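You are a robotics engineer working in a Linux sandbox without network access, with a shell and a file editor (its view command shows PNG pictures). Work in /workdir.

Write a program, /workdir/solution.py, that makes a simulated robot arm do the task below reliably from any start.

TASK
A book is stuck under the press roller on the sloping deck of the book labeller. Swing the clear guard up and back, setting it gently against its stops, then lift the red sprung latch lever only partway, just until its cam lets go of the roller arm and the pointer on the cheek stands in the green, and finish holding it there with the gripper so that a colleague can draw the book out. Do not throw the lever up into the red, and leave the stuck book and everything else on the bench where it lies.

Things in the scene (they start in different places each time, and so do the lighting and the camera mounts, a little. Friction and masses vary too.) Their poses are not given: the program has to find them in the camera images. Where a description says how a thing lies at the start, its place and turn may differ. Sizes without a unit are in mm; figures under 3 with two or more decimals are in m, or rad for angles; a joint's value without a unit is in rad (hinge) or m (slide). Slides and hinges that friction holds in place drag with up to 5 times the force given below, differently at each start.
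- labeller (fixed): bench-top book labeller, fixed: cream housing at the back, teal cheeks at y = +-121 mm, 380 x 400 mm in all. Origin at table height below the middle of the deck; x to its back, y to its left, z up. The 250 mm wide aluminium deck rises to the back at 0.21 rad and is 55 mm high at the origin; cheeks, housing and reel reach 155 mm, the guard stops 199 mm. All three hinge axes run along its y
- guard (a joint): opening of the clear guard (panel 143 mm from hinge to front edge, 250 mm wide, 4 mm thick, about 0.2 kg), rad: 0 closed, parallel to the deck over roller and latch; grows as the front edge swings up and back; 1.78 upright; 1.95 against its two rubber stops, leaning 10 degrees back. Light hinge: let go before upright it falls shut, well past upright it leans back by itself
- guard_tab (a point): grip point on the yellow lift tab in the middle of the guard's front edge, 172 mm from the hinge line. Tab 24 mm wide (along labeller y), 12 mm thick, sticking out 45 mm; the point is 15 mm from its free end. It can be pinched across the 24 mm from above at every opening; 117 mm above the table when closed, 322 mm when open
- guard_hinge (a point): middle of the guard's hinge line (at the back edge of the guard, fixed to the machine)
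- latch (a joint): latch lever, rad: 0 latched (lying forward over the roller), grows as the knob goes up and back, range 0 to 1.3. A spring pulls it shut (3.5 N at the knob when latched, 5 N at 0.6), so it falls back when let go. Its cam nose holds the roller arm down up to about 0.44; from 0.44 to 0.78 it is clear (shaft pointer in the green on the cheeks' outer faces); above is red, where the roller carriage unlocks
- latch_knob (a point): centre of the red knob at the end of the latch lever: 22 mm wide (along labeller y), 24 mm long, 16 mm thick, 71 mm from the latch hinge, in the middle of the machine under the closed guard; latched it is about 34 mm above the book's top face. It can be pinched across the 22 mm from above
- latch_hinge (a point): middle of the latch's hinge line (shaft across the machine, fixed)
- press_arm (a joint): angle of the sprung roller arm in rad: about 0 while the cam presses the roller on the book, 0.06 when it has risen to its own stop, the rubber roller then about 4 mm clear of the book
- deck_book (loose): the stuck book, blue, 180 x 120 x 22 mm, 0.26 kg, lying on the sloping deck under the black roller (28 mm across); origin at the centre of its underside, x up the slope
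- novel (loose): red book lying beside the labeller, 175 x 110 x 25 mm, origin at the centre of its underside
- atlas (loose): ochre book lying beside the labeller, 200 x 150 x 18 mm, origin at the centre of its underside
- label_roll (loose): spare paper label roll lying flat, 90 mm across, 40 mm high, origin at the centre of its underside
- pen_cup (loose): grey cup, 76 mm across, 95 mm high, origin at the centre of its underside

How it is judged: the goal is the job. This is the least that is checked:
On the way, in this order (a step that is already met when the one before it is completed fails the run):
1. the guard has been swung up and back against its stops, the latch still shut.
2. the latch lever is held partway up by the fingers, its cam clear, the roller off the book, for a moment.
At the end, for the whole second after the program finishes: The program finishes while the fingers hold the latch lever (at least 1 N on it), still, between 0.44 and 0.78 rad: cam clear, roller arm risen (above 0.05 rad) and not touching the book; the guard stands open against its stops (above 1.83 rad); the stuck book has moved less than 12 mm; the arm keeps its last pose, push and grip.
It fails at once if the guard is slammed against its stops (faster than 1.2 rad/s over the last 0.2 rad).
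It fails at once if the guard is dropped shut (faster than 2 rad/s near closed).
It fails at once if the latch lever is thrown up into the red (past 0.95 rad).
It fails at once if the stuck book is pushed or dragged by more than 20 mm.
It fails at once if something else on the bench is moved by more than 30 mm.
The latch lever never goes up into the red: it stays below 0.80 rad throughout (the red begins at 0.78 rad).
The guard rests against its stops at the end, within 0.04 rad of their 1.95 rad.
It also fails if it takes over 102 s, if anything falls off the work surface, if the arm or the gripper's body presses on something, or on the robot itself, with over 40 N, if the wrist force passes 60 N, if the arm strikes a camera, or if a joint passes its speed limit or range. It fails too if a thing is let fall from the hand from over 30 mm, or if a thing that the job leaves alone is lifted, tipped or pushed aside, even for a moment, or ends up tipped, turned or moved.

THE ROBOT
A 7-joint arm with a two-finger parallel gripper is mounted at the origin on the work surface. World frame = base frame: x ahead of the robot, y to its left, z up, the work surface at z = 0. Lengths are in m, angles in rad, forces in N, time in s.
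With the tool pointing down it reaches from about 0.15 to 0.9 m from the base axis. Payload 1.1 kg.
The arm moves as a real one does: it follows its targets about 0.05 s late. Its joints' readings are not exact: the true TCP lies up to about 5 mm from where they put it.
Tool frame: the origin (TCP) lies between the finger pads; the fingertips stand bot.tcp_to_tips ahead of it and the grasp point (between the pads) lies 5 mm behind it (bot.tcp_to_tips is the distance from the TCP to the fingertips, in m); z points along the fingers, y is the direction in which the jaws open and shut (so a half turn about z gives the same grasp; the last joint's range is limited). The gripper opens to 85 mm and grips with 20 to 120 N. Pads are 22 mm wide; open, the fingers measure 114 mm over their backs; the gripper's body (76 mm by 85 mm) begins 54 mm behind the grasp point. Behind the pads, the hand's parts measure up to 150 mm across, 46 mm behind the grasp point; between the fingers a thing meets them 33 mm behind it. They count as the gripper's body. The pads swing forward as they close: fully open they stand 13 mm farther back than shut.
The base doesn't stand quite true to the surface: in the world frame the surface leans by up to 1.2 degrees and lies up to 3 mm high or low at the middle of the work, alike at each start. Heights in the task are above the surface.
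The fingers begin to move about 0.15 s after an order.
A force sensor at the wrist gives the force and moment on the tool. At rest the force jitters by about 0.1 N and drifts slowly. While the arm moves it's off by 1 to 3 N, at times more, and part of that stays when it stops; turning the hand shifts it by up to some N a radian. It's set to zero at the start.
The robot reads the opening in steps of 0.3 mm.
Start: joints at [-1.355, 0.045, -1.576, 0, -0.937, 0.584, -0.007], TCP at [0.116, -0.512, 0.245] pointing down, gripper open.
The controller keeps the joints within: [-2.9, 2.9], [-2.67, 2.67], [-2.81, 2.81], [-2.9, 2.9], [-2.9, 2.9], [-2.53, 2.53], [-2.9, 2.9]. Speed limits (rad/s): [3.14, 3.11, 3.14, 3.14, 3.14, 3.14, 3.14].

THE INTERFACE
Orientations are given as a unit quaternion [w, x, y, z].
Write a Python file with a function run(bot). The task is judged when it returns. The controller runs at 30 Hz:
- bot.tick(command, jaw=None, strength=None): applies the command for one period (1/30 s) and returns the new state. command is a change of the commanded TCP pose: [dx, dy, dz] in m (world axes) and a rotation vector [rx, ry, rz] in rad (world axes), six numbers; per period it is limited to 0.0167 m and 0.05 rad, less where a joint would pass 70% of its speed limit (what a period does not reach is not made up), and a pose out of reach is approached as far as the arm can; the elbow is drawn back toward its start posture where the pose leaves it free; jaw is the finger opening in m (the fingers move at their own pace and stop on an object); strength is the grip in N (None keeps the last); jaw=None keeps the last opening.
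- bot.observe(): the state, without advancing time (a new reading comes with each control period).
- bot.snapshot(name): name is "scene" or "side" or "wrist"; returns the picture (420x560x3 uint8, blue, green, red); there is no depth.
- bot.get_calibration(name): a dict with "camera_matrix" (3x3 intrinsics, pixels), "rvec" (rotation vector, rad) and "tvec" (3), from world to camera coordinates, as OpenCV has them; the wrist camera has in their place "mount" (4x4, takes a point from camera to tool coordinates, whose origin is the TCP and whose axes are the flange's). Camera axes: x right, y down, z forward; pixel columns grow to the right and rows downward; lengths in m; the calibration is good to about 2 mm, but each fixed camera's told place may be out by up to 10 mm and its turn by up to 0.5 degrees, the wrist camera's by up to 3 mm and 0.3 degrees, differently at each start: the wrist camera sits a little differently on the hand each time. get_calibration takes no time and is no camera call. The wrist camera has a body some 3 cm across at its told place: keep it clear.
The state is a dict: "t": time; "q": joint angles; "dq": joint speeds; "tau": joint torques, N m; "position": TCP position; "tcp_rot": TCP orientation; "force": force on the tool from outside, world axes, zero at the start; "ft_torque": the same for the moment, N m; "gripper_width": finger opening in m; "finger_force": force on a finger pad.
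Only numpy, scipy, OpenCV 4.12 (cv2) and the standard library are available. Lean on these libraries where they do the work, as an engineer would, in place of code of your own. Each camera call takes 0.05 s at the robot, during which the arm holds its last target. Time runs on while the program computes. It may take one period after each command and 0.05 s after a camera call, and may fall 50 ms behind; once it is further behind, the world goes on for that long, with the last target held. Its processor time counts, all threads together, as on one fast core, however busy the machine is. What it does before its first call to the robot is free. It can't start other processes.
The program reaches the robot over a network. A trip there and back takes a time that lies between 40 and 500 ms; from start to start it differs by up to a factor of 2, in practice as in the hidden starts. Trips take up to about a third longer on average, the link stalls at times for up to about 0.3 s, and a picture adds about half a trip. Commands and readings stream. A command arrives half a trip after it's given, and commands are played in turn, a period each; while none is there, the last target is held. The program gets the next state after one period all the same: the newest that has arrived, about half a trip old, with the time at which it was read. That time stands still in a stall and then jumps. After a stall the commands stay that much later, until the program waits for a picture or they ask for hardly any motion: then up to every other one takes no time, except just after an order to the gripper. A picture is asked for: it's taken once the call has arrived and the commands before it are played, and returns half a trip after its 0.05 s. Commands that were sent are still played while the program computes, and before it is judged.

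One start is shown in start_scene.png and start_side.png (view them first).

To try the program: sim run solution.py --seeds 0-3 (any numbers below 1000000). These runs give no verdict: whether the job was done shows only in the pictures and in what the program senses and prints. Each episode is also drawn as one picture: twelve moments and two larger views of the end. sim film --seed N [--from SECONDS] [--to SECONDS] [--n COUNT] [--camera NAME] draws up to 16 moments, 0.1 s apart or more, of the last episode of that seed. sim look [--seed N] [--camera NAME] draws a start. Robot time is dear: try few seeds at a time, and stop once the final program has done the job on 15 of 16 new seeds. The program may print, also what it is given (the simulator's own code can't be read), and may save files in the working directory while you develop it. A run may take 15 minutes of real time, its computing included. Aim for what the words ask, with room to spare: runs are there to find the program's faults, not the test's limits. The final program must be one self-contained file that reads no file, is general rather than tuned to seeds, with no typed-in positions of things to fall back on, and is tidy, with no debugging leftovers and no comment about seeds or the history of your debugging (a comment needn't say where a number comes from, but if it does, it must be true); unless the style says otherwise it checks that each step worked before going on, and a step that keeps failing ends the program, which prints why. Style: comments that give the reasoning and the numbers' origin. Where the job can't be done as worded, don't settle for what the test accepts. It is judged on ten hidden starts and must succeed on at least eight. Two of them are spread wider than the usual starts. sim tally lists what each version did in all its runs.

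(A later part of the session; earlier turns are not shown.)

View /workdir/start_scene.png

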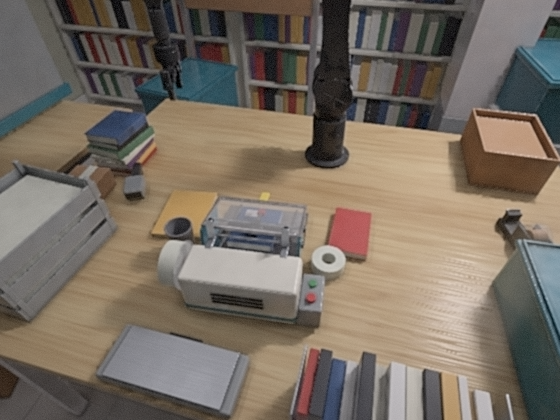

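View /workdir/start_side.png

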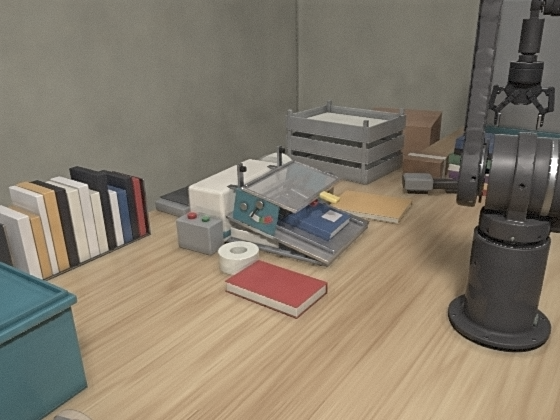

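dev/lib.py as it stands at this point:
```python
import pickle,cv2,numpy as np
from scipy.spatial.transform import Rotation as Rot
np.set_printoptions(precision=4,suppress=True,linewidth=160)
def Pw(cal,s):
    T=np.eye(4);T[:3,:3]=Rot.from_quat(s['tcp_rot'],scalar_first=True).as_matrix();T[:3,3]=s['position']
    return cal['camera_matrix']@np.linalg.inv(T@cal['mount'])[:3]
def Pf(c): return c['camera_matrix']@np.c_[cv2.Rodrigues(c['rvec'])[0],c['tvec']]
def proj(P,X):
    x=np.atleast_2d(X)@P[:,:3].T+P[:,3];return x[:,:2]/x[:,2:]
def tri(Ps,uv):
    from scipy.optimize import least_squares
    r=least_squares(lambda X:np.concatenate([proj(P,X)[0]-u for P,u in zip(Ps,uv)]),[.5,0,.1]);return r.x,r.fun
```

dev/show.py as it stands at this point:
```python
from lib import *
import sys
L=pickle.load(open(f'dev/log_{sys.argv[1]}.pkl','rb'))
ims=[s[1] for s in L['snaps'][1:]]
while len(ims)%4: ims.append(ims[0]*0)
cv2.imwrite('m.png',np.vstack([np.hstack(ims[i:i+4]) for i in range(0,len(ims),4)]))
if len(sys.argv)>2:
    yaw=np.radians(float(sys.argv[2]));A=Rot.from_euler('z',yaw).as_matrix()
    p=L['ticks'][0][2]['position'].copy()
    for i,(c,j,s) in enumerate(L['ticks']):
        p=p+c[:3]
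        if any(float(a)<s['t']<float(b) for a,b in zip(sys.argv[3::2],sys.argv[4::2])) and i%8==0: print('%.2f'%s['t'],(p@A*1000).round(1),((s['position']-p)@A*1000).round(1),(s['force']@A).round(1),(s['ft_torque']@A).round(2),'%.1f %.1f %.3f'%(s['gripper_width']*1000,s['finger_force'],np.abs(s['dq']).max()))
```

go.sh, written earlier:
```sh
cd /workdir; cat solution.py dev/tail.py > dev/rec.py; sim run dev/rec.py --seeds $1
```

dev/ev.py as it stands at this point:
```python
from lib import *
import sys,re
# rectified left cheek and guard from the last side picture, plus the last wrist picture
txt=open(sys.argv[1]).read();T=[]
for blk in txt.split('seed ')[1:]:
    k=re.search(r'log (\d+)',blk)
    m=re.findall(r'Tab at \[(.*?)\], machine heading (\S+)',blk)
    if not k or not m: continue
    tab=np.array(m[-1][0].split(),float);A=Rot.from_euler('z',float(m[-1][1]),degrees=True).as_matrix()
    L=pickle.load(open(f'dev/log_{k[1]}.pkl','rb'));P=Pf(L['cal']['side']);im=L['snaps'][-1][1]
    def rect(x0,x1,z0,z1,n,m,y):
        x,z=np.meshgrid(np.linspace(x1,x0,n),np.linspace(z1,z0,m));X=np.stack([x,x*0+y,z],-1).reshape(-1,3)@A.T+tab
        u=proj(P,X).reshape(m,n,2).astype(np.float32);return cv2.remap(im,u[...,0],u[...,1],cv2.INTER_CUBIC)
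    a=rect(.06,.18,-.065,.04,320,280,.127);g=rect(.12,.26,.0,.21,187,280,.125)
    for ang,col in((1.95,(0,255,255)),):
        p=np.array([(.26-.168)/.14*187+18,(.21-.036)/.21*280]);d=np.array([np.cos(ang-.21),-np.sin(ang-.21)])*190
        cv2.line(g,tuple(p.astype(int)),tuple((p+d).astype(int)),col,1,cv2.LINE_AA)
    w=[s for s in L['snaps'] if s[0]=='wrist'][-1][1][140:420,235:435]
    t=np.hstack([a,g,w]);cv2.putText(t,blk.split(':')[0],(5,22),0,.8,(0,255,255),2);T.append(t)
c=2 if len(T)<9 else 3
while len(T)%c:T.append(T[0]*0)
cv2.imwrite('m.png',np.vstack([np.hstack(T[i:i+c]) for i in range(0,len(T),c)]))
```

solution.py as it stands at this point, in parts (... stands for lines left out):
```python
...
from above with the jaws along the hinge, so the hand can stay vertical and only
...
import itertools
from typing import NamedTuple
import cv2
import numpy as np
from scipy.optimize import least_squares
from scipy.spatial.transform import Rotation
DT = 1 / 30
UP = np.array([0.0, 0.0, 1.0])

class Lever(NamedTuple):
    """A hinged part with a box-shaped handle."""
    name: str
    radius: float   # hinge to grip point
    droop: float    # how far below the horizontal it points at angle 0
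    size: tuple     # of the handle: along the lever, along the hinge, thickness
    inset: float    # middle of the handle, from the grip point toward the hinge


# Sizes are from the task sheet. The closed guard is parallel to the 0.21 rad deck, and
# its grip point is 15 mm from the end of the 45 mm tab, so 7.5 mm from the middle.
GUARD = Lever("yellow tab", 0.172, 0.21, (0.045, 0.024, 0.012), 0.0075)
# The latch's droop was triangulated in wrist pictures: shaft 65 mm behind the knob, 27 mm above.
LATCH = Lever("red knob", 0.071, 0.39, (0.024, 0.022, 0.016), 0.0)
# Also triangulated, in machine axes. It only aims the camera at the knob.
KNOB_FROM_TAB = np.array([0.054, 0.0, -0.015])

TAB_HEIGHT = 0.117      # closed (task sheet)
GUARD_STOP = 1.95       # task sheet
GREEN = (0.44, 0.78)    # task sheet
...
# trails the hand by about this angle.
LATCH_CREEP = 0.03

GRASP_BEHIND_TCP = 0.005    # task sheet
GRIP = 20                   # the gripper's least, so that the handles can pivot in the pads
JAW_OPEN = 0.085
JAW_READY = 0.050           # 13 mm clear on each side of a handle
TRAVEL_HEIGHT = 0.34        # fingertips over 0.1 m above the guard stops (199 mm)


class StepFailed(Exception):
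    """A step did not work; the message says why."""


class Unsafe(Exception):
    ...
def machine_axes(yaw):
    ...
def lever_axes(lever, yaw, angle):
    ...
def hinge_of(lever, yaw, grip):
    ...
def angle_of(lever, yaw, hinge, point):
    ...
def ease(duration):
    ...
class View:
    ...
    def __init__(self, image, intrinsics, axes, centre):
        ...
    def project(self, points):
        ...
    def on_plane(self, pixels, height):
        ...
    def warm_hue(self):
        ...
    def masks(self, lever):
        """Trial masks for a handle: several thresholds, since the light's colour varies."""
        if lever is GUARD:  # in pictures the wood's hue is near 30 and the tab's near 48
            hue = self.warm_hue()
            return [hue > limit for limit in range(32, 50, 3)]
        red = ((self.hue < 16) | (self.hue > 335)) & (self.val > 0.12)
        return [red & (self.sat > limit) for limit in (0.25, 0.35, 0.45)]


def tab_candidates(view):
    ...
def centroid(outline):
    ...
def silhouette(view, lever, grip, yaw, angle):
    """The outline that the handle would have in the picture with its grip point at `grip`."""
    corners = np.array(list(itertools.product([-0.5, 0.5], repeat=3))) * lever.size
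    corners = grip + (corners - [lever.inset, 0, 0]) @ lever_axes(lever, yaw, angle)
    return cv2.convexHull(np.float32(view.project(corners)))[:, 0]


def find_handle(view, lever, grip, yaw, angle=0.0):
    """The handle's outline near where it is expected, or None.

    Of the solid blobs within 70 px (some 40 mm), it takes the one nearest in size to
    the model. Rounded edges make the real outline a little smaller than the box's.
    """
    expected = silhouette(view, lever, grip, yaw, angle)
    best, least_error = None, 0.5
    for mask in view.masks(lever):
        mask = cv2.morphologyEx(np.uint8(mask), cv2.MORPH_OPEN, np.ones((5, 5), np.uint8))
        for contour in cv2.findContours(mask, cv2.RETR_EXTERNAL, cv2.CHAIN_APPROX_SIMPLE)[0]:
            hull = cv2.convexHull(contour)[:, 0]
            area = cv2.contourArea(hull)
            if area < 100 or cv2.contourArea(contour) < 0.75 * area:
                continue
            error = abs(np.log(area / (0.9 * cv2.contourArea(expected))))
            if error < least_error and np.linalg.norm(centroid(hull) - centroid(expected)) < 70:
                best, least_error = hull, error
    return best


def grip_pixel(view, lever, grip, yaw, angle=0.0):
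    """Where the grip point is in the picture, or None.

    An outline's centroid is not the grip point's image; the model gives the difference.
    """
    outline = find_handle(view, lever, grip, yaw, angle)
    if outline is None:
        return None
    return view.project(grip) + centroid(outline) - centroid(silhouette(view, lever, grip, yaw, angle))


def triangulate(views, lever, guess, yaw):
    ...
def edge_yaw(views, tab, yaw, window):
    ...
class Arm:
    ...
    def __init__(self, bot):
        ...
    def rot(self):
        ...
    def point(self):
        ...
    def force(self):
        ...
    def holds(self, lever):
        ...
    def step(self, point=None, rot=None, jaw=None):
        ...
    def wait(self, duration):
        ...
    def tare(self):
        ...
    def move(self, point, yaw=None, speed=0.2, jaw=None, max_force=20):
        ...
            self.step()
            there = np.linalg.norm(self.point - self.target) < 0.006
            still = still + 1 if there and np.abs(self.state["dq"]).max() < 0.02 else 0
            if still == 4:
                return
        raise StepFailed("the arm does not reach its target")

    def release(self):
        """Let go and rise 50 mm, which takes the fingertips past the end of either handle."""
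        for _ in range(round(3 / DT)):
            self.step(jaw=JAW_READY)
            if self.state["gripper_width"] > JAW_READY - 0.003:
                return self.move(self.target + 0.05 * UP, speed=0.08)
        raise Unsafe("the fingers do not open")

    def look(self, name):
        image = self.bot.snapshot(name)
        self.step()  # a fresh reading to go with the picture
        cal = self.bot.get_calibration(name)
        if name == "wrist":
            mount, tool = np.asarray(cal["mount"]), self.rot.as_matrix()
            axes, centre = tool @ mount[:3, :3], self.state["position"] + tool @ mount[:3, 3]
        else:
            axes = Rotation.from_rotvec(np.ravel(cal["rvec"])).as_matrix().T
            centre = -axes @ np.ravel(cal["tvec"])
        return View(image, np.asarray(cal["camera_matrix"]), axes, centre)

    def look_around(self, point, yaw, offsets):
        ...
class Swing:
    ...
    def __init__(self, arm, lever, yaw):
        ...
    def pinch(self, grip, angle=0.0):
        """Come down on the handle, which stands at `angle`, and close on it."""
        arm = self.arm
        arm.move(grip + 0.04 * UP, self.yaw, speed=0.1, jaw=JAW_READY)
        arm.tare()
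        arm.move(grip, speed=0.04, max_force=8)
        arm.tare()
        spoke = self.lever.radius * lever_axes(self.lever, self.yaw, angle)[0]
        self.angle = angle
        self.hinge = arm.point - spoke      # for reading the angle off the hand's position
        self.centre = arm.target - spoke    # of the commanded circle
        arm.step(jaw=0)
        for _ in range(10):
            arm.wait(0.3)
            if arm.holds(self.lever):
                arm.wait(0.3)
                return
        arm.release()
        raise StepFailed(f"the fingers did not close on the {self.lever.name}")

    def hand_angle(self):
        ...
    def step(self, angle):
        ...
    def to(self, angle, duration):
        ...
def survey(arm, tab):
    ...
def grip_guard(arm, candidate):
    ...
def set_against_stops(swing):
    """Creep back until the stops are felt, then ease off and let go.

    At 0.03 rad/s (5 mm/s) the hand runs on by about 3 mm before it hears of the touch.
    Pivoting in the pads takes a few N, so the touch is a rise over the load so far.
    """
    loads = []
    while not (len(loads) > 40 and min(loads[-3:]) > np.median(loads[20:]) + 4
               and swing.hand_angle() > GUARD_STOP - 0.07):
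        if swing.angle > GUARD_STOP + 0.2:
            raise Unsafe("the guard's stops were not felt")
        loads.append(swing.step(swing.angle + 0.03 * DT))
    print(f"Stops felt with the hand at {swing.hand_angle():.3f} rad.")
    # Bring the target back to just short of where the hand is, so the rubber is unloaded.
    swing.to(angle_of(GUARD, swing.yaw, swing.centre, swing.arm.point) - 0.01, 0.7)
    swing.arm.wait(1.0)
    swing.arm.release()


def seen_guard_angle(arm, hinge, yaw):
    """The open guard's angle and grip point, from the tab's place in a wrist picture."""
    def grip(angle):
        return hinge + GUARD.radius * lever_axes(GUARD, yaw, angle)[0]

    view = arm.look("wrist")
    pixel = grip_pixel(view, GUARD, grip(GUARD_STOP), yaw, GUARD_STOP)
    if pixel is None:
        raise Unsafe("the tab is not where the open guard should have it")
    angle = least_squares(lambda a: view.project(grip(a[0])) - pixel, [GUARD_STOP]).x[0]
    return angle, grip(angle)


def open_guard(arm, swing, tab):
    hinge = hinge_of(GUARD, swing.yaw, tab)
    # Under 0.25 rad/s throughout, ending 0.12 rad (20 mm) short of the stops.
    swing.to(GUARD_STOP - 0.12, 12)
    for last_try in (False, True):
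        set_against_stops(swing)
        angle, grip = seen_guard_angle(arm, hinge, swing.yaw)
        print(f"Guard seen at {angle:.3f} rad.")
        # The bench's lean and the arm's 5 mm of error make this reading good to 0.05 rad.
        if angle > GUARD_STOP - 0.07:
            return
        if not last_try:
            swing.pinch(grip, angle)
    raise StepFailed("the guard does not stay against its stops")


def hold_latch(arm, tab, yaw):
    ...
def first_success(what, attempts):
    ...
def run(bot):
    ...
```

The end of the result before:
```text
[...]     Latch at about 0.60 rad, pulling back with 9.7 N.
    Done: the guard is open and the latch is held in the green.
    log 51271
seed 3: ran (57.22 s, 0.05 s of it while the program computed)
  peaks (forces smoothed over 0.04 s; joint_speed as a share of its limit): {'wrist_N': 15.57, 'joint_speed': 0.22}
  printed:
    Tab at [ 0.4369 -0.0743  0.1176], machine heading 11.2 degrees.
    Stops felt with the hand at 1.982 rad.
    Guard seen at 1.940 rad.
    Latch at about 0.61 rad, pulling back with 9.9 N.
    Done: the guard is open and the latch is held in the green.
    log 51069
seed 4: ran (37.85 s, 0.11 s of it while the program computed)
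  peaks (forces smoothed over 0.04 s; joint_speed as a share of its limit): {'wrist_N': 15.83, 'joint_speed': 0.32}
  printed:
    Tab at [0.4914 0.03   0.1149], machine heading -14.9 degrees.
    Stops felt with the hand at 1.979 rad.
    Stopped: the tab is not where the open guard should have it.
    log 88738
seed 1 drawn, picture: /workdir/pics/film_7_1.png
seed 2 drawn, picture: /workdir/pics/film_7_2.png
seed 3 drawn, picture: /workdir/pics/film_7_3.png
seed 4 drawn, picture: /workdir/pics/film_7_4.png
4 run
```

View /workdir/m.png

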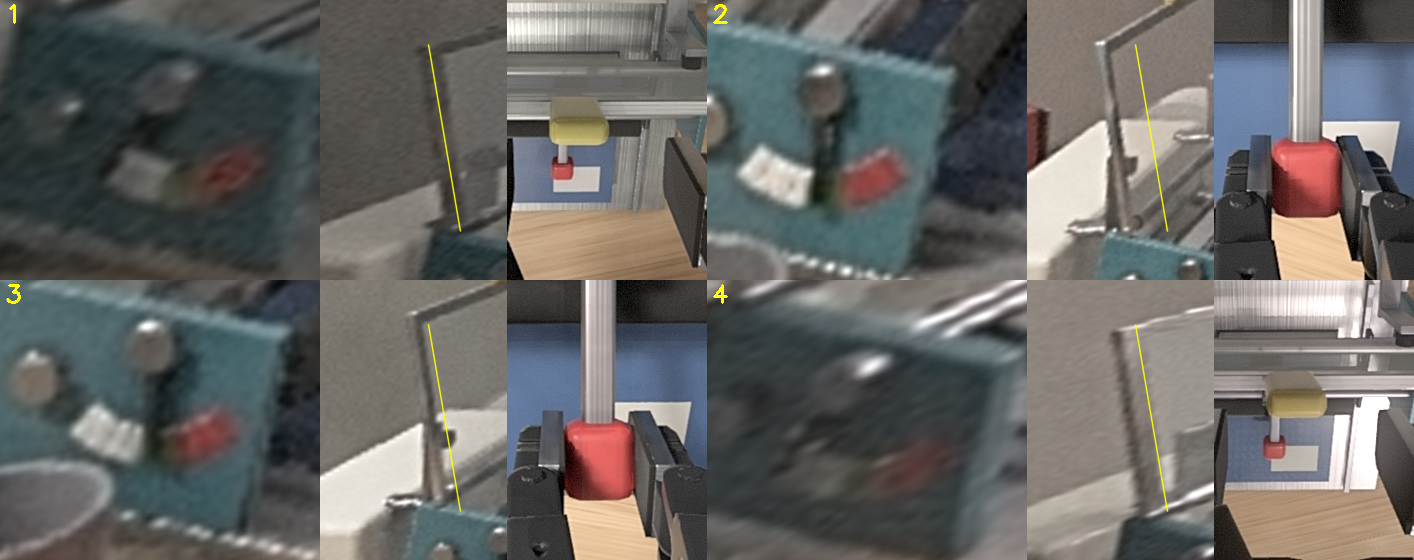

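```bash
cd /workdir; cat > dev/a6.py <<'E'
from lib import *
import sys; sys.path.insert(0,'.')
import solution as S
T=[]
for k in ['02261','88738','51271','51069']:
    L=pickle.load(open(f'dev/log_{k}.pkl','rb'));im=[s for s in L['snaps'] if s[0]=='wrist'][4][1]
    v=S.View(im,None,None,None)
    print(k,[(r,int(v.hue[r,315]),round(float(v.sat[r,315]),2)) for r in range(232,292,6)])
    T.append(np.vstack([im[200:320,250:380],cv2.cvtColor(np.uint8(v.masks(S.GUARD)[2]*255),8)[200:320,250:380]]))
cv2.imwrite('m.png',cv2.resize(np.hstack(T),None,fx=3,fy=3))
E
python3 dev/a6.py
```

View /workdir/m.png

```text
02261 [(232, 36, 0.06), (238, 44, 0.2), (244, 45, 0.23), (250, 45, 0.23), (256, 48, 0.33), (262, 49, 0.47), (268, 49, 0.43), (274, 50, 0.43), (280, 50, 0.4), (286, 205, 0.06)]
88738 [(232, 34, 0.16), (238, 34, 0.19), (244, 35, 0.19), (250, 39, 0.38), (256, 41, 0.45), (262, 42, 0.44), (268, 42, 0.43), (274, 41, 0.37), (280, 228, 0.07), (286, 226, 0.13)]
51271 [(232, 32, 0.07), (238, 38, 0.2), (244, 40, 0.31), (250, 41, 0.34), (256, 42, 0.35), (262, 44, 0.48), (268, 44, 0.48), (274, 44, 0.49), (280, 43, 0.49), (286, 42, 0.22)]
51069 [(232, 22, 0.05), (238, 35, 0.19), (244, 38, 0.38), (250, 39, 0.39), (256, 39, 0.39), (262, 41, 0.48), (268, 41, 0.49), (274, 41, 0.5), (280, 41, 0.48), (286, 41, 0.46)]
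```

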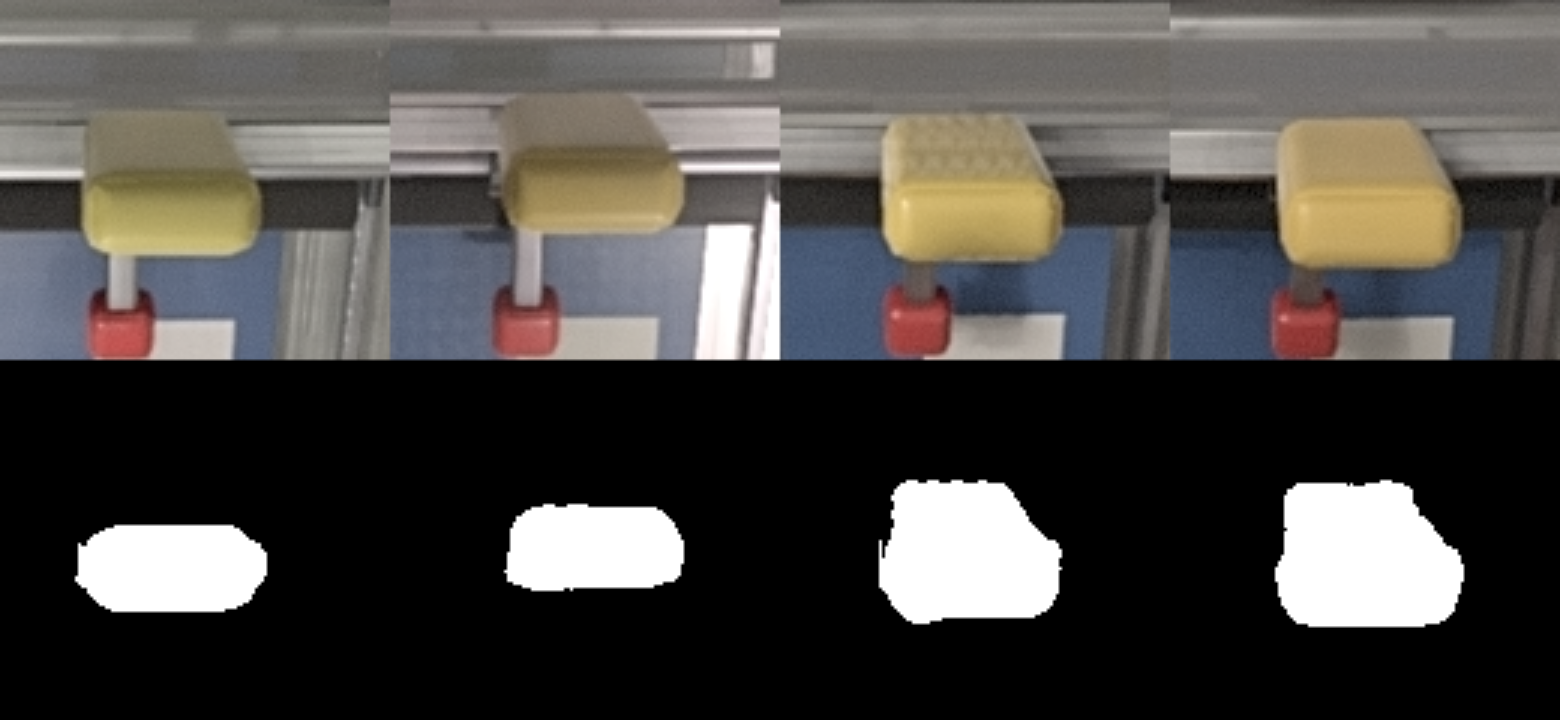

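```bash
cd /workdir; python3 - <<'E'
s=open('solution.py').read()
s=s.replace('''the wood's hue is near 30 and the tab's near 48''','''the wood's hue is near 30 and the tab's 40 to 50''').replace("range(32, 50, 3)","range(32, 48, 2)")
s=s.replace("def find_handle(view, lever, grip, yaw, angle=0.0):","def find_handle(view, lever, grip, yaw, angle=0.0, size_ratio=1.65):")
s=s.replace("""    the model. Rounded edges make the real outline a little smaller than the box's.""","""    the model, if their areas are within `size_ratio`. Rounded edges make the real
    outline a little smaller than the box's.""")
s=s.replace("None, 0.5\n","None, np.log(size_ratio)\n")
s=s.replace('''def grip_pixel(view, lever, grip, yaw, angle=0.0):
    """Where the grip point is in''','''def grip_pixel(view, lever, grip, yaw):
    """Where the shut lever's grip point is in''').replace('''    outline = find_handle(view, lever, grip, yaw, angle)
    if outline is None:
        return None
    return view.project(grip) + centroid(outline) - centroid(silhouette(view, lever, grip, yaw, angle))''','''    outline = find_handle(view, lever, grip, yaw)
    if outline is None:
        return None
    return view.project(grip) + centroid(outline) - centroid(silhouette(view, lever, grip, yaw, 0))''')
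a=s.index("def seen_guard_angle");b=s.index("def open_guard")
s=s[:a]+'''def seen_guard_angle(view, hinge, yaw):
    """The open guard's angle and grip point, from a wrist picture taken above the tab.

    The tab's back face is seen at a grazing angle and may lose its colour, which halves
    the blob. So only the front edge of its end face, its lowest row, is compared.
    """
    def grip(angle):
        return hinge + GUARD.radius * lever_axes(GUARD, yaw, angle)[0]

    outline = find_handle(view, GUARD, grip(GUARD_STOP), yaw, GUARD_STOP, size_ratio=3)
    if outline is None:
        raise Unsafe("the tab is not where the open guard should have it")
    angle = min(GUARD_STOP + np.linspace(-0.2, 0.2, 81),
                key=lambda a: abs(silhouette(view, GUARD, grip(a), yaw, a)[:, 1].max() - outline[:, 1].max()))
    return angle, grip(angle)


'''+s[b:]
s=s.replace("seen_guard_angle(arm, hinge, swing.yaw)",'seen_guard_angle(arm.look("wrist"), hinge, swing.yaw)')
open('solution.py','w').write(s)
E
cat > dev/a7.py <<'E'
from lib import *
import sys,re; sys.path.insert(0,'.')
import solution as S
for blk in open(sys.argv[1]).read().split('seed ')[1:]:
    k=re.search(r'log (\d+)',blk);m=re.findall(r'Tab at \[(.*?)\], machine heading (\S+)',blk)
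    if not k or not m: continue
    tab=np.array(m[-1][0].split(),float);yaw=np.radians(float(m[-1][1]));A=S.machine_axes(yaw)
    L=pickle.load(open(f'dev/log_{k[1]}.pkl','rb'));c=L['cal']['wrist'];V=[]
    for n,im,i in L['snaps']:
        if n=='wrist':
            s=L['ticks'][i][2];R=Rot.from_quat(s['tcp_rot'],scalar_first=True).as_matrix()
            V.append(S.View(im,c['camera_matrix'],R@c['mount'][:3,:3],s['position']+R@c['mount'][:3,3]))
    def ratio(v,lev,p,a=0,**k):
        o=S.find_handle(v,lev,p,yaw,a,**k);return None if o is None else round(cv2.contourArea(o)/cv2.contourArea(S.silhouette(v,lev,p,yaw,a)),2)
    F=np.array([t[2]['force'] for t in L['ticks']])@A;T=np.array([t[2]['t'] for t in L['ticks']]);n=np.linalg.norm(F,axis=1)
    pk=[(T[m][n[m].argmax()].round(1).item(),F[m][n[m].argmax()].round(0).tolist()) for m in (T<28,(T>28)&(T<42),T>42) if m.any()]
    st=L['ticks'][-3][2]
    print(blk.split(':')[0],'guard %.3f'%S.seen_guard_angle(V[4],S.hinge_of(S.GUARD,yaw,tab),yaw)[0],[ratio(v,S.GUARD,tab) for v in V[:4]],[ratio(v,S.LATCH,tab+A@S.KNOB_FROM_TAB) for v in V[5:8]],ratio(V[-1],S.LATCH,st['position']+[0,0,.005],.61),pk)
E
python3 dev/a7.py dev/o1.txt; python3 dev/show.py 02261 -13.3 32 38;python3 dev/show.py 51271 21.5 46 60
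```

```text
1 guard 1.960 [0.92, 0.88, 0.87, 0.92] [] None [(15.1, [-4.0, -27.0, 16.0]), (34.5, [-13.0, 3.0, 12.0])]
2 guard 1.950 [0.88, 0.85, 0.92, 0.86] [0.67, 0.67, 0.69] 0.72 [(24.3, [-5.0, 4.0, 7.0]), (33.7, [-14.0, 1.0, 12.0]), (55.6, [-2.0, 7.0, -10.0])]
3 guard 1.945 [0.88, 0.95, 0.84, 0.86] [0.68, 0.69, 0.72] 0.74 [(14.0, [-6.0, -18.0, 5.0]), (32.7, [-12.0, 4.0, 9.0]), (53.2, [-3.0, 5.0, -10.0])]
4 guard 1.970 [0.76, 0.73, 0.83, 0.83] [] None [(13.9, [-3.0, -9.0, 9.0]), (32.3, [-13.0, 3.0, 9.0])]
32.05 [613.5  49.1 322.9] [-2.5  0.8  2. ] [-2.2  1.5  5.2] [0.58 0.82 0.2 ] 23.5 25.6 0.014
32.33 [614.9  49.1 322.7] [-2.3  0.8  2. ] [-2.4  1.6  5.8] [0.63 0.85 0.2 ] 23.5 25.6 0.015
32.58 [616.3  49.1 322.6] [-2.3  0.8  1.9] [-2.2  1.9  5.5] [0.64 0.8  0.2 ] 23.5 25.5 0.013
32.86 [617.6  49.1 322.5] [-2.2  0.8  1.9] [-2.   1.9  5.5] [0.69 0.76 0.17] 23.5 25.6 0.013
33.12 [619.   49.1 322.3] [-2.3  0.8  1.8] [-2.3  2.3  5.2] [0.71 0.77 0.18] 23.5 25.5 0.015
33.37 [620.4  49.1 322.1] [-2.3  0.8  1.8] [-2.   2.3  5.4] [0.74 0.8  0.19] 23.5 25.5 0.013
33.64 [621.7  49.1 321.9] [-2.4  0.8  1.8] [-2.7  2.9  6.3] [0.84 0.87 0.16] 23.5 25.6 0.018
33.90 [623.1  49.1 321.8] [-3.7  0.8  1.9] [-6.1  3.2  8. ] [0.9  1.44 0.11] 23.5 25.9 0.017
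34.19 [622.4  49.2 322.2] [-3.   0.8  1.5] [-9.7  3.  10.1] [0.85 2.04 0.08] 23.5 26.1 0.014
34.46 [619.4  49.2 323.1] [0.1 0.7 0.5] [-12.9   2.7  11.9] [0.84 2.55 0.02] 23.5 26.4 0.007
34.72 [617.7  49.2 323.8] [ 1.8  0.7 -0.1] [-12.7   2.9  11.4] [0.85 2.51 0.02] 23.5 26.3 0.004
34.98 [617.7  49.2 323.8] [ 1.7  0.7 -0.1] [-3.   3.4  3. ] [0.91 0.81 0.06] 23.5 25.3 0.027
35.23 [617.7  49.2 323.8] [0.9 0.7 0.1] [-1.2  4.5  0.9] [1.09 0.46 0.07] 23.5 24.9 0.018
35.52 [617.7  49.2 323.8] [0.3 0.7 0.2] [-1.1  5.4 -1.6] [1.23 0.4  0.02] 23.5 24.6 0.003
35.78 [617.7  49.2 323.8] [0.2 0.7 0.2] [-0.9  5.3 -1.5] [1.26 0.4  0.01] 23.5 24.6 0.002
36.05 [617.7  49.2 323.8] [0.2 0.6 0.2] [-1.   5.6 -1.7] [1.27 0.38 0.02] 23.5 24.6 0.003
36.30 [617.7  49.2 323.8] [ 0.5 -0.4  0.3] [-0.2  0.4 -0. ] [-0.02  0.    0.01] 33.1 0.0 0.033
36.58 [617.7  49.2 332.3] [ 0.5 -0.9 -7.9] [0.  0.5 0.3] [0.   0.01 0.01] 49.9 0.0 0.002
36.84 [617.7  49.2 362. ] [  0.5  -0.9 -37.6] [0.  0.7 0.2] [0.01 0.   0.01] 49.9 0.0 0.003
37.12 [617.7  49.2 373.8] [ -0.2  -0.9 -35.4] [-0.   0.6 -1. ] [0.01 0.   0.  ] 49.9 0.0 0.250
37.38 [617.7  49.2 373.8] [ 0.6 -0.8 -3. ] [0.3 1.6 0.5] [0.   0.01 0.01] 49.9 0.0 0.163
37.64 [617.7  49.2 373.8] [ 0.5 -0.9  2.8] [0.4 0.7 0.1] [-0.    0.01  0.01] 49.9 0.0 0.003
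46.02 [478.1 -99.3  95.9] [-0.2 -0.4 14.2] [-0.4  0.4  0.1] [-0.02  0.    0.01] 49.9 0.0 0.070
46.28 [478.1 -99.3  95.8] [-0.3 -0.4  2.6] [-0.2  0.1 -0.5] [ 0. -0. -0.] 49.9 0.0 0.038
46.57 [478.1 -99.3  95.8] [-0.3 -0.4  0.3] [0.2 0.3 0. ] [-0.    0.01  0.  ] 49.9 0.0 0.005
46.82 [478.1 -99.3  95.8] [-0.3 -0.5  0.4] [ 0.   0.4 -0. ] [ 0.    0.01 -0.  ] 49.9 0.0 0.004
47.09 [478.1 -99.3  95.8] [-0.3 -0.5  0.4] [0.1 0.3 0.1] [-0.01  0.   -0.01] 49.9 0.0 0.003
47.36 [478.1 -99.3  95.8] [-0.4 -0.4  0.4] [-1.4  5.2  2.9] [0.92 0.22 0.02] 21.5 25.5 0.011
47.63 [478.1 -99.3  95.8] [-0.3 -0.4  0.4] [-0.8  4.9  3.8] [0.97 0.13 0.02] 21.5 25.6 0.003
47.88 [478.1 -99.3  95.8] [-0.4 -0.4  0.4] [-0.7  5.   4. ] [0.97 0.13 0.01] 21.5 25.6 0.002
48.14 [478.  -99.1  96.2] [-0.2 -0.5 -0. ] [-0.8  5.   3.7] [0.96 0.12 0.01] 21.5 25.6 0.003
48.41 [477.5 -99.   97.5] [ 0.3 -0.7 -1.3] [-0.8  5.   3.8] [0.96 0.13 0.02] 21.5 25.6 0.003
48.67 [476.7 -98.9  99.6] [ 1.1 -0.8 -3.2] [-1.   4.9 -5.8] [0.92 0.29 0.01] 21.5 24.4 0.008
48.97 [475.7 -98.8 102.4] [ 1.2 -0.8 -3.5] [ 0.1  1.4 -8.8] [0.31 0.3  0.02] 21.5 23.8 0.026
49.18 [474.8 -98.8 105.8] [ 1.4 -0.7 -4.4] [ 0.8 -1.2 -8.4] [-0.1   0.17  0.01] 21.5 23.6 0.024
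49.48 [474.  -98.9 109.7] [ 1.3 -0.6 -4.8] [ 3.9 -3.8 -8.2] [-0.52 -0.41 -0.02] 21.5 23.6 0.025
49.75 [473.4 -99.  113.8] [ 1.2 -0.5 -5.7] [ 4.7 -4.5 -7.9] [-0.63 -0.49 -0.01] 21.5 23.4 0.022
50.02 [473.1 -99.1 118.1] [ 0.8 -0.3 -5.8] [ 4.3 -5.6 -8.1] [-0.75 -0.47 -0.01] 21.5 23.2 0.025
50.30 [473.  -99.3 122.3] [ 0.4 -0.2 -5.8] [ 4.4 -5.3 -8.5] [-0.78 -0.45 -0.02] 21.5 23.0 0.023
50.53 [473.2 -99.5 126.4] [-0.  -0.  -6.1] [ 4.1 -5.6 -8.6] [-0.84 -0.43 -0.01] 21.5 22.8 0.020
50.83 [473.6 -99.6 130. ] [-0.5  0.1 -5.4] [ 4.5 -4.4 -9.3] [-0.6  -0.46  0.  ] 21.5 22.6 0.021
51.08 [474.2 -99.7 133.2] [-0.9  0.1 -5. ] [ 4.2 -3.2 -9.5] [-0.47 -0.47  0.01] 21.5 22.4 0.019
51.36 [474.8 -99.8 135.7] [-1.2  0.2 -4.2] [ 4.3 -2.4 -9.8] [-0.31 -0.46  0.01] 21.5 22.2 0.018
51.62 [475.3 -99.8 137.3] [-1.3  0.1 -2.4] [  4.2   1.1 -10.2] [ 0.3  -0.5   0.07] 21.5 22.0 0.020
51.89 [475.7 -99.8 138.1] [-1.2  0.  -0.9] [  3.5   2.8 -10.3] [ 0.51 -0.34  0.12] 21.5 21.8 0.012
52.16 [475.7 -99.8 138.1] [-1.  -0.   0.3] [  2.4   3.7 -10.1] [ 0.66 -0.1   0.12] 21.5 21.8 0.005
52.43 [475.7 -99.8 138.1] [-1.  -0.   0.5] [  1.6   3.6 -10.1] [0.7  0.03 0.12] 21.5 21.8 0.004
52.70 [475.7 -99.8 138.1] [-1.  -0.   0.5] [ 0.1  4.  -9.2] [0.75 0.29 0.13] 21.5 21.9 0.003
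52.96 [475.7 -99.8 138.1] [-0.9 -0.   0.6] [-1.   4.9 -9.1] [0.84 0.47 0.14] 21.5 21.9 0.003
53.23 [475.8 -99.7 138.4] [-1.  -0.2  0.3] [-1.1  5.4 -9.4] [0.97 0.47 0.16] 21.5 21.9 0.002
53.47 [475.9 -99.5 139.1] [-1.1 -0.3 -0.4] [-1.2  5.2 -9.4] [0.99 0.53 0.17] 21.5 21.9 0.010
53.73 [476.1 -99.4 139.7] [-1.2 -0.5 -0.7] [-2.   5.8 -9.4] [1.07 0.67 0.17] 21.5 22.0 0.004
54.02 [476.2 -99.2 140. ] [-1.1 -0.7 -0.4] [-2.1  6.4 -9.3] [1.14 0.69 0.19] 21.5 22.0 0.002
54.29 [476.2 -99.2 140. ] [-1.  -0.7  0.1] [-2.   6.8 -9.4] [1.23 0.65 0.19] 21.5 21.9 0.002
54.57 [476.2 -99.2 140. ] [-1.  -0.7  0.1] [-2.   6.6 -9.5] [1.22 0.65 0.2 ] 21.5 22.0 0.001
54.83 [476.2 -99.2 140. ] [-1.  -0.7  0.1] [-2.   6.8 -9.6] [1.23 0.66 0.2 ] 21.5 22.0 0.005
55.08 [476.2 -99.2 140. ] [-1.  -0.7  0.1] [-2.   6.8 -9.6] [1.21 0.65 0.21] 21.5 22.0 0.003
55.34 [476.2 -99.2 140. ] [-1.  -0.7  0.1] [-2.1  6.7 -9.3] [1.22 0.64 0.22] 21.5 22.0 0.005
55.62 [476.2 -99.2 140. ] [-1.  -0.7  0.1] [-2.1  6.8 -9.4] [1.21 0.66 0.21] 21.5 22.0 0.002
55.86 [476.2 -99.2 140. ] [-1.  -0.7  0.1] [-2.   6.7 -9.3] [1.22 0.66 0.19] 21.5 22.0 0.004
```

```bash
cd /workdir; python3 - <<'E'
s=open('solution.py').read()
def rep(a,b):
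    global s
    assert s.count(a)==1,a
    s=s.replace(a,b)
rep('''toward the hinge

''','''toward the hinge
    fill: float     # share of the box's outline that the rounded handle fills, as seen in pictures

''')
rep("0.012), 0.0075)","0.012), 0.0075, 0.88)");rep("0.016), 0.0)","0.016), 0.0, 0.7)")
rep("""within `size_ratio`. Rounded edges make the real
    outline a little smaller than the box's.""","within `size_ratio`.")
rep("(0.9 * cv2","(lever.fill * cv2")
a=s.index("    def release(self)");b=s.index("    def look(self")
s=s[:a]+'''    def sweep_jaw(self, start, end):
        """At 25 mm/s: at their own pace, fingers a little off centre hit the handle with 30 N."""
        for jaw in np.linspace(start, end, round(abs(end - start) / 0.025 / DT)):
            self.step(jaw=jaw)

    def release(self, lever):
        """Let go gently and rise 50 mm, which takes the fingertips past the handle's end."""
        self.sweep_jaw(lever.size[1] - SQUEEZE, JAW_READY)
        for _ in range(round(3 / DT)):
            self.step()
            if self.state["gripper_width"] > JAW_READY - 0.003:
                return self.move(self.target + 0.05 * UP, speed=0.08)
        raise Unsafe("the fingers do not open")

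'''+s[b:]
rep("TRAVEL_HEIGHT = 0.34","SQUEEZE = 0.006             # slow jaw motions end or begin this far inside a handle's width\nTRAVEL_HEIGHT = 0.34")
rep("        arm.step(jaw=0)\n","        arm.sweep_jaw(JAW_READY, self.lever.size[1] - SQUEEZE)\n        arm.step(jaw=0)\n")
rep("        arm.release()\n        raise StepFailed(f","        arm.release(self.lever)\n        raise StepFailed(f")
rep("swing.arm.release()","swing.arm.release(GUARD)")
rep("        arm.release()\n","        arm.release(LATCH)\n")
rep("""    # Bring the target back to just short of where the hand is, so the rubber is unloaded.
    swing.to(angle_of(GUARD, swing.yaw, swing.centre, swing.arm.point) - 0.01, 0.7)""","""    # Bring the target back to where the hand is: this eases the push, yet leaves no gap to fall through.
    swing.to(angle_of(GUARD, swing.yaw, swing.centre, swing.arm.point), 0.5)""")
open('solution.py','w').write(s)
E
sh dev/go.sh 4-9 | tee dev/o2.txt; python3 dev/ev.py dev/o2.txt; python3 dev/a7.py dev/o2.txt
```

View /workdir/m.png

```text
seed 4: ran (58.83 s)
  peaks (forces smoothed over 0.04 s; joint_speed as a share of its limit): {'wrist_N': 15.14, 'joint_speed': 0.33}
  printed:
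    Tab at [0.4915 0.0299 0.1152], machine heading -14.8 degrees.
    Stops felt with the hand at 1.974 rad.
    Guard seen at 1.970 rad.
    Latch at about 0.61 rad, pulling back with 9.8 N.
    Done: the guard is open and the latch is held in the green.
    log 88738
seed 5: ran (60.7 s)
  peaks (forces smoothed over 0.04 s; joint_speed as a share of its limit): {'wrist_N': 14.87, 'joint_speed': 0.27}
  printed:
    Tab at [0.4238 0.1076 0.1153], machine heading 20.9 degrees.
    Stops felt with the hand at 1.969 rad.
    Guard seen at 1.955 rad.
    Latch at about 0.61 rad, pulling back with 10.8 N.
    Done: the guard is open and the latch is held in the green.
    log 36626
seed 6: ran (11.71 s)
  peaks (forces smoothed over 0.04 s; joint_speed as a share of its limit): {'wrist_N': 1.68, 'joint_speed': 0.22}
  printed:
    Could not grip the guard: the wrist camera sees no yellow tab.
    Could not grip the guard: the wrist camera sees no yellow tab.
    Could not grip the guard: the wrist camera sees no yellow tab.
    Stopped: every attempt to grip the guard failed.
    log 51055
seed 7: ran (59.28 s)
  peaks (forces smoothed over 0.04 s; joint_speed as a share of its limit): {'wrist_N': 15.27, 'joint_speed': 0.23}
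  printed:
    Tab at [ 0.427  -0.0693  0.1164], machine heading -19.3 degrees.
    Stops felt with the hand at 1.988 rad.
    Guard seen at 1.965 rad.
    Latch at about 0.61 rad, pulling back with 9.6 N.
    Done: the guard is open and the latch is held in the green.
    log 56475
seed 8: ran (66.98 s)
  peaks (forces smoothed over 0.04 s; joint_speed as a share of its limit): {'wrist_N': 16.44, 'joint_speed': 0.26}
  printed:
    Tab at [0.4254 0.1261 0.119 ], machine heading 10.2 degrees.
    Stops felt with the hand at 1.986 rad.
    Guard seen at 1.960 rad.
    Latch at about 0.63 rad, pulling back with 10.1 N.
    Done: the guard is open and the latch is held in the green.
    log 80801
seed 9: ran (61.08 s)
  peaks (forces smoothed over 0.04 s; joint_speed as a share of its limit): {'wrist_N': 16.05, 'joint_speed': 0.24}
  printed:
    Tab at [ 0.4858 -0.0674  0.1167], machine heading 9.0 degrees.
    Stops felt with the hand at 1.971 rad.
    Guard seen at 1.955 rad.
    Latch at about 0.63 rad, pulling back with 10.1 N.
    Done: the guard is open and the latch is held in the green.
    log 14638
seed 4 drawn, picture: /workdir/pics/film_13_4.png
seed 5 drawn, picture: /workdir/pics/film_13_5.png
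seed 6 drawn, picture: /workdir/pics/film_13_6.png
seed 7 drawn, picture: /workdir/pics/film_13_7.png
seed 8 drawn, picture: /workdir/pics/film_13_8.png
seed 9 drawn, picture: /workdir/pics/film_13_9.png
6 run
4 guard 1.970 [0.76, 0.73, 0.82, 0.83] [0.62, 0.67, 0.7] 0.7 [(14.6, [-1.0, -10.0, 5.0]), (33.0, [-11.0, 4.0, 9.0]), (53.7, [5.0, -7.0, -11.0])]
5 guard 1.955 [0.89, 0.9, 0.9, 0.86] [0.67, 0.68, 0.71] 0.7 [(15.7, [-2.0, -10.0, 3.0]), (33.9, [-13.0, 1.0, 7.0]), (57.2, [3.0, 4.0, -12.0])]
7 guard 1.965 [0.88, 0.87, 0.86, 0.88] [0.7, 0.7, 0.69] 0.7 [(14.4, [-0.0, -14.0, 8.0]), (33.4, [-13.0, 3.0, 9.0]), (49.8, [-0.0, -8.0, -9.0])]
8 guard 1.960 [0.87, 0.81, 0.85, 0.86] [0.65, 0.67, 0.7] 0.68 [(17.0, [-1.0, -10.0, 7.0]), (36.0, [-12.0, 2.0, 11.0]), (56.8, [5.0, -7.0, -10.0])]
9 guard 1.955 [0.87, 0.82, 0.83, 0.86] [0.65, 0.65, 0.68] 0.7 [(19.8, [2.0, 9.0, -4.0]), (34.0, [-13.0, 1.0, 10.0]), (56.0, [5.0, 8.0, -12.0])]
```

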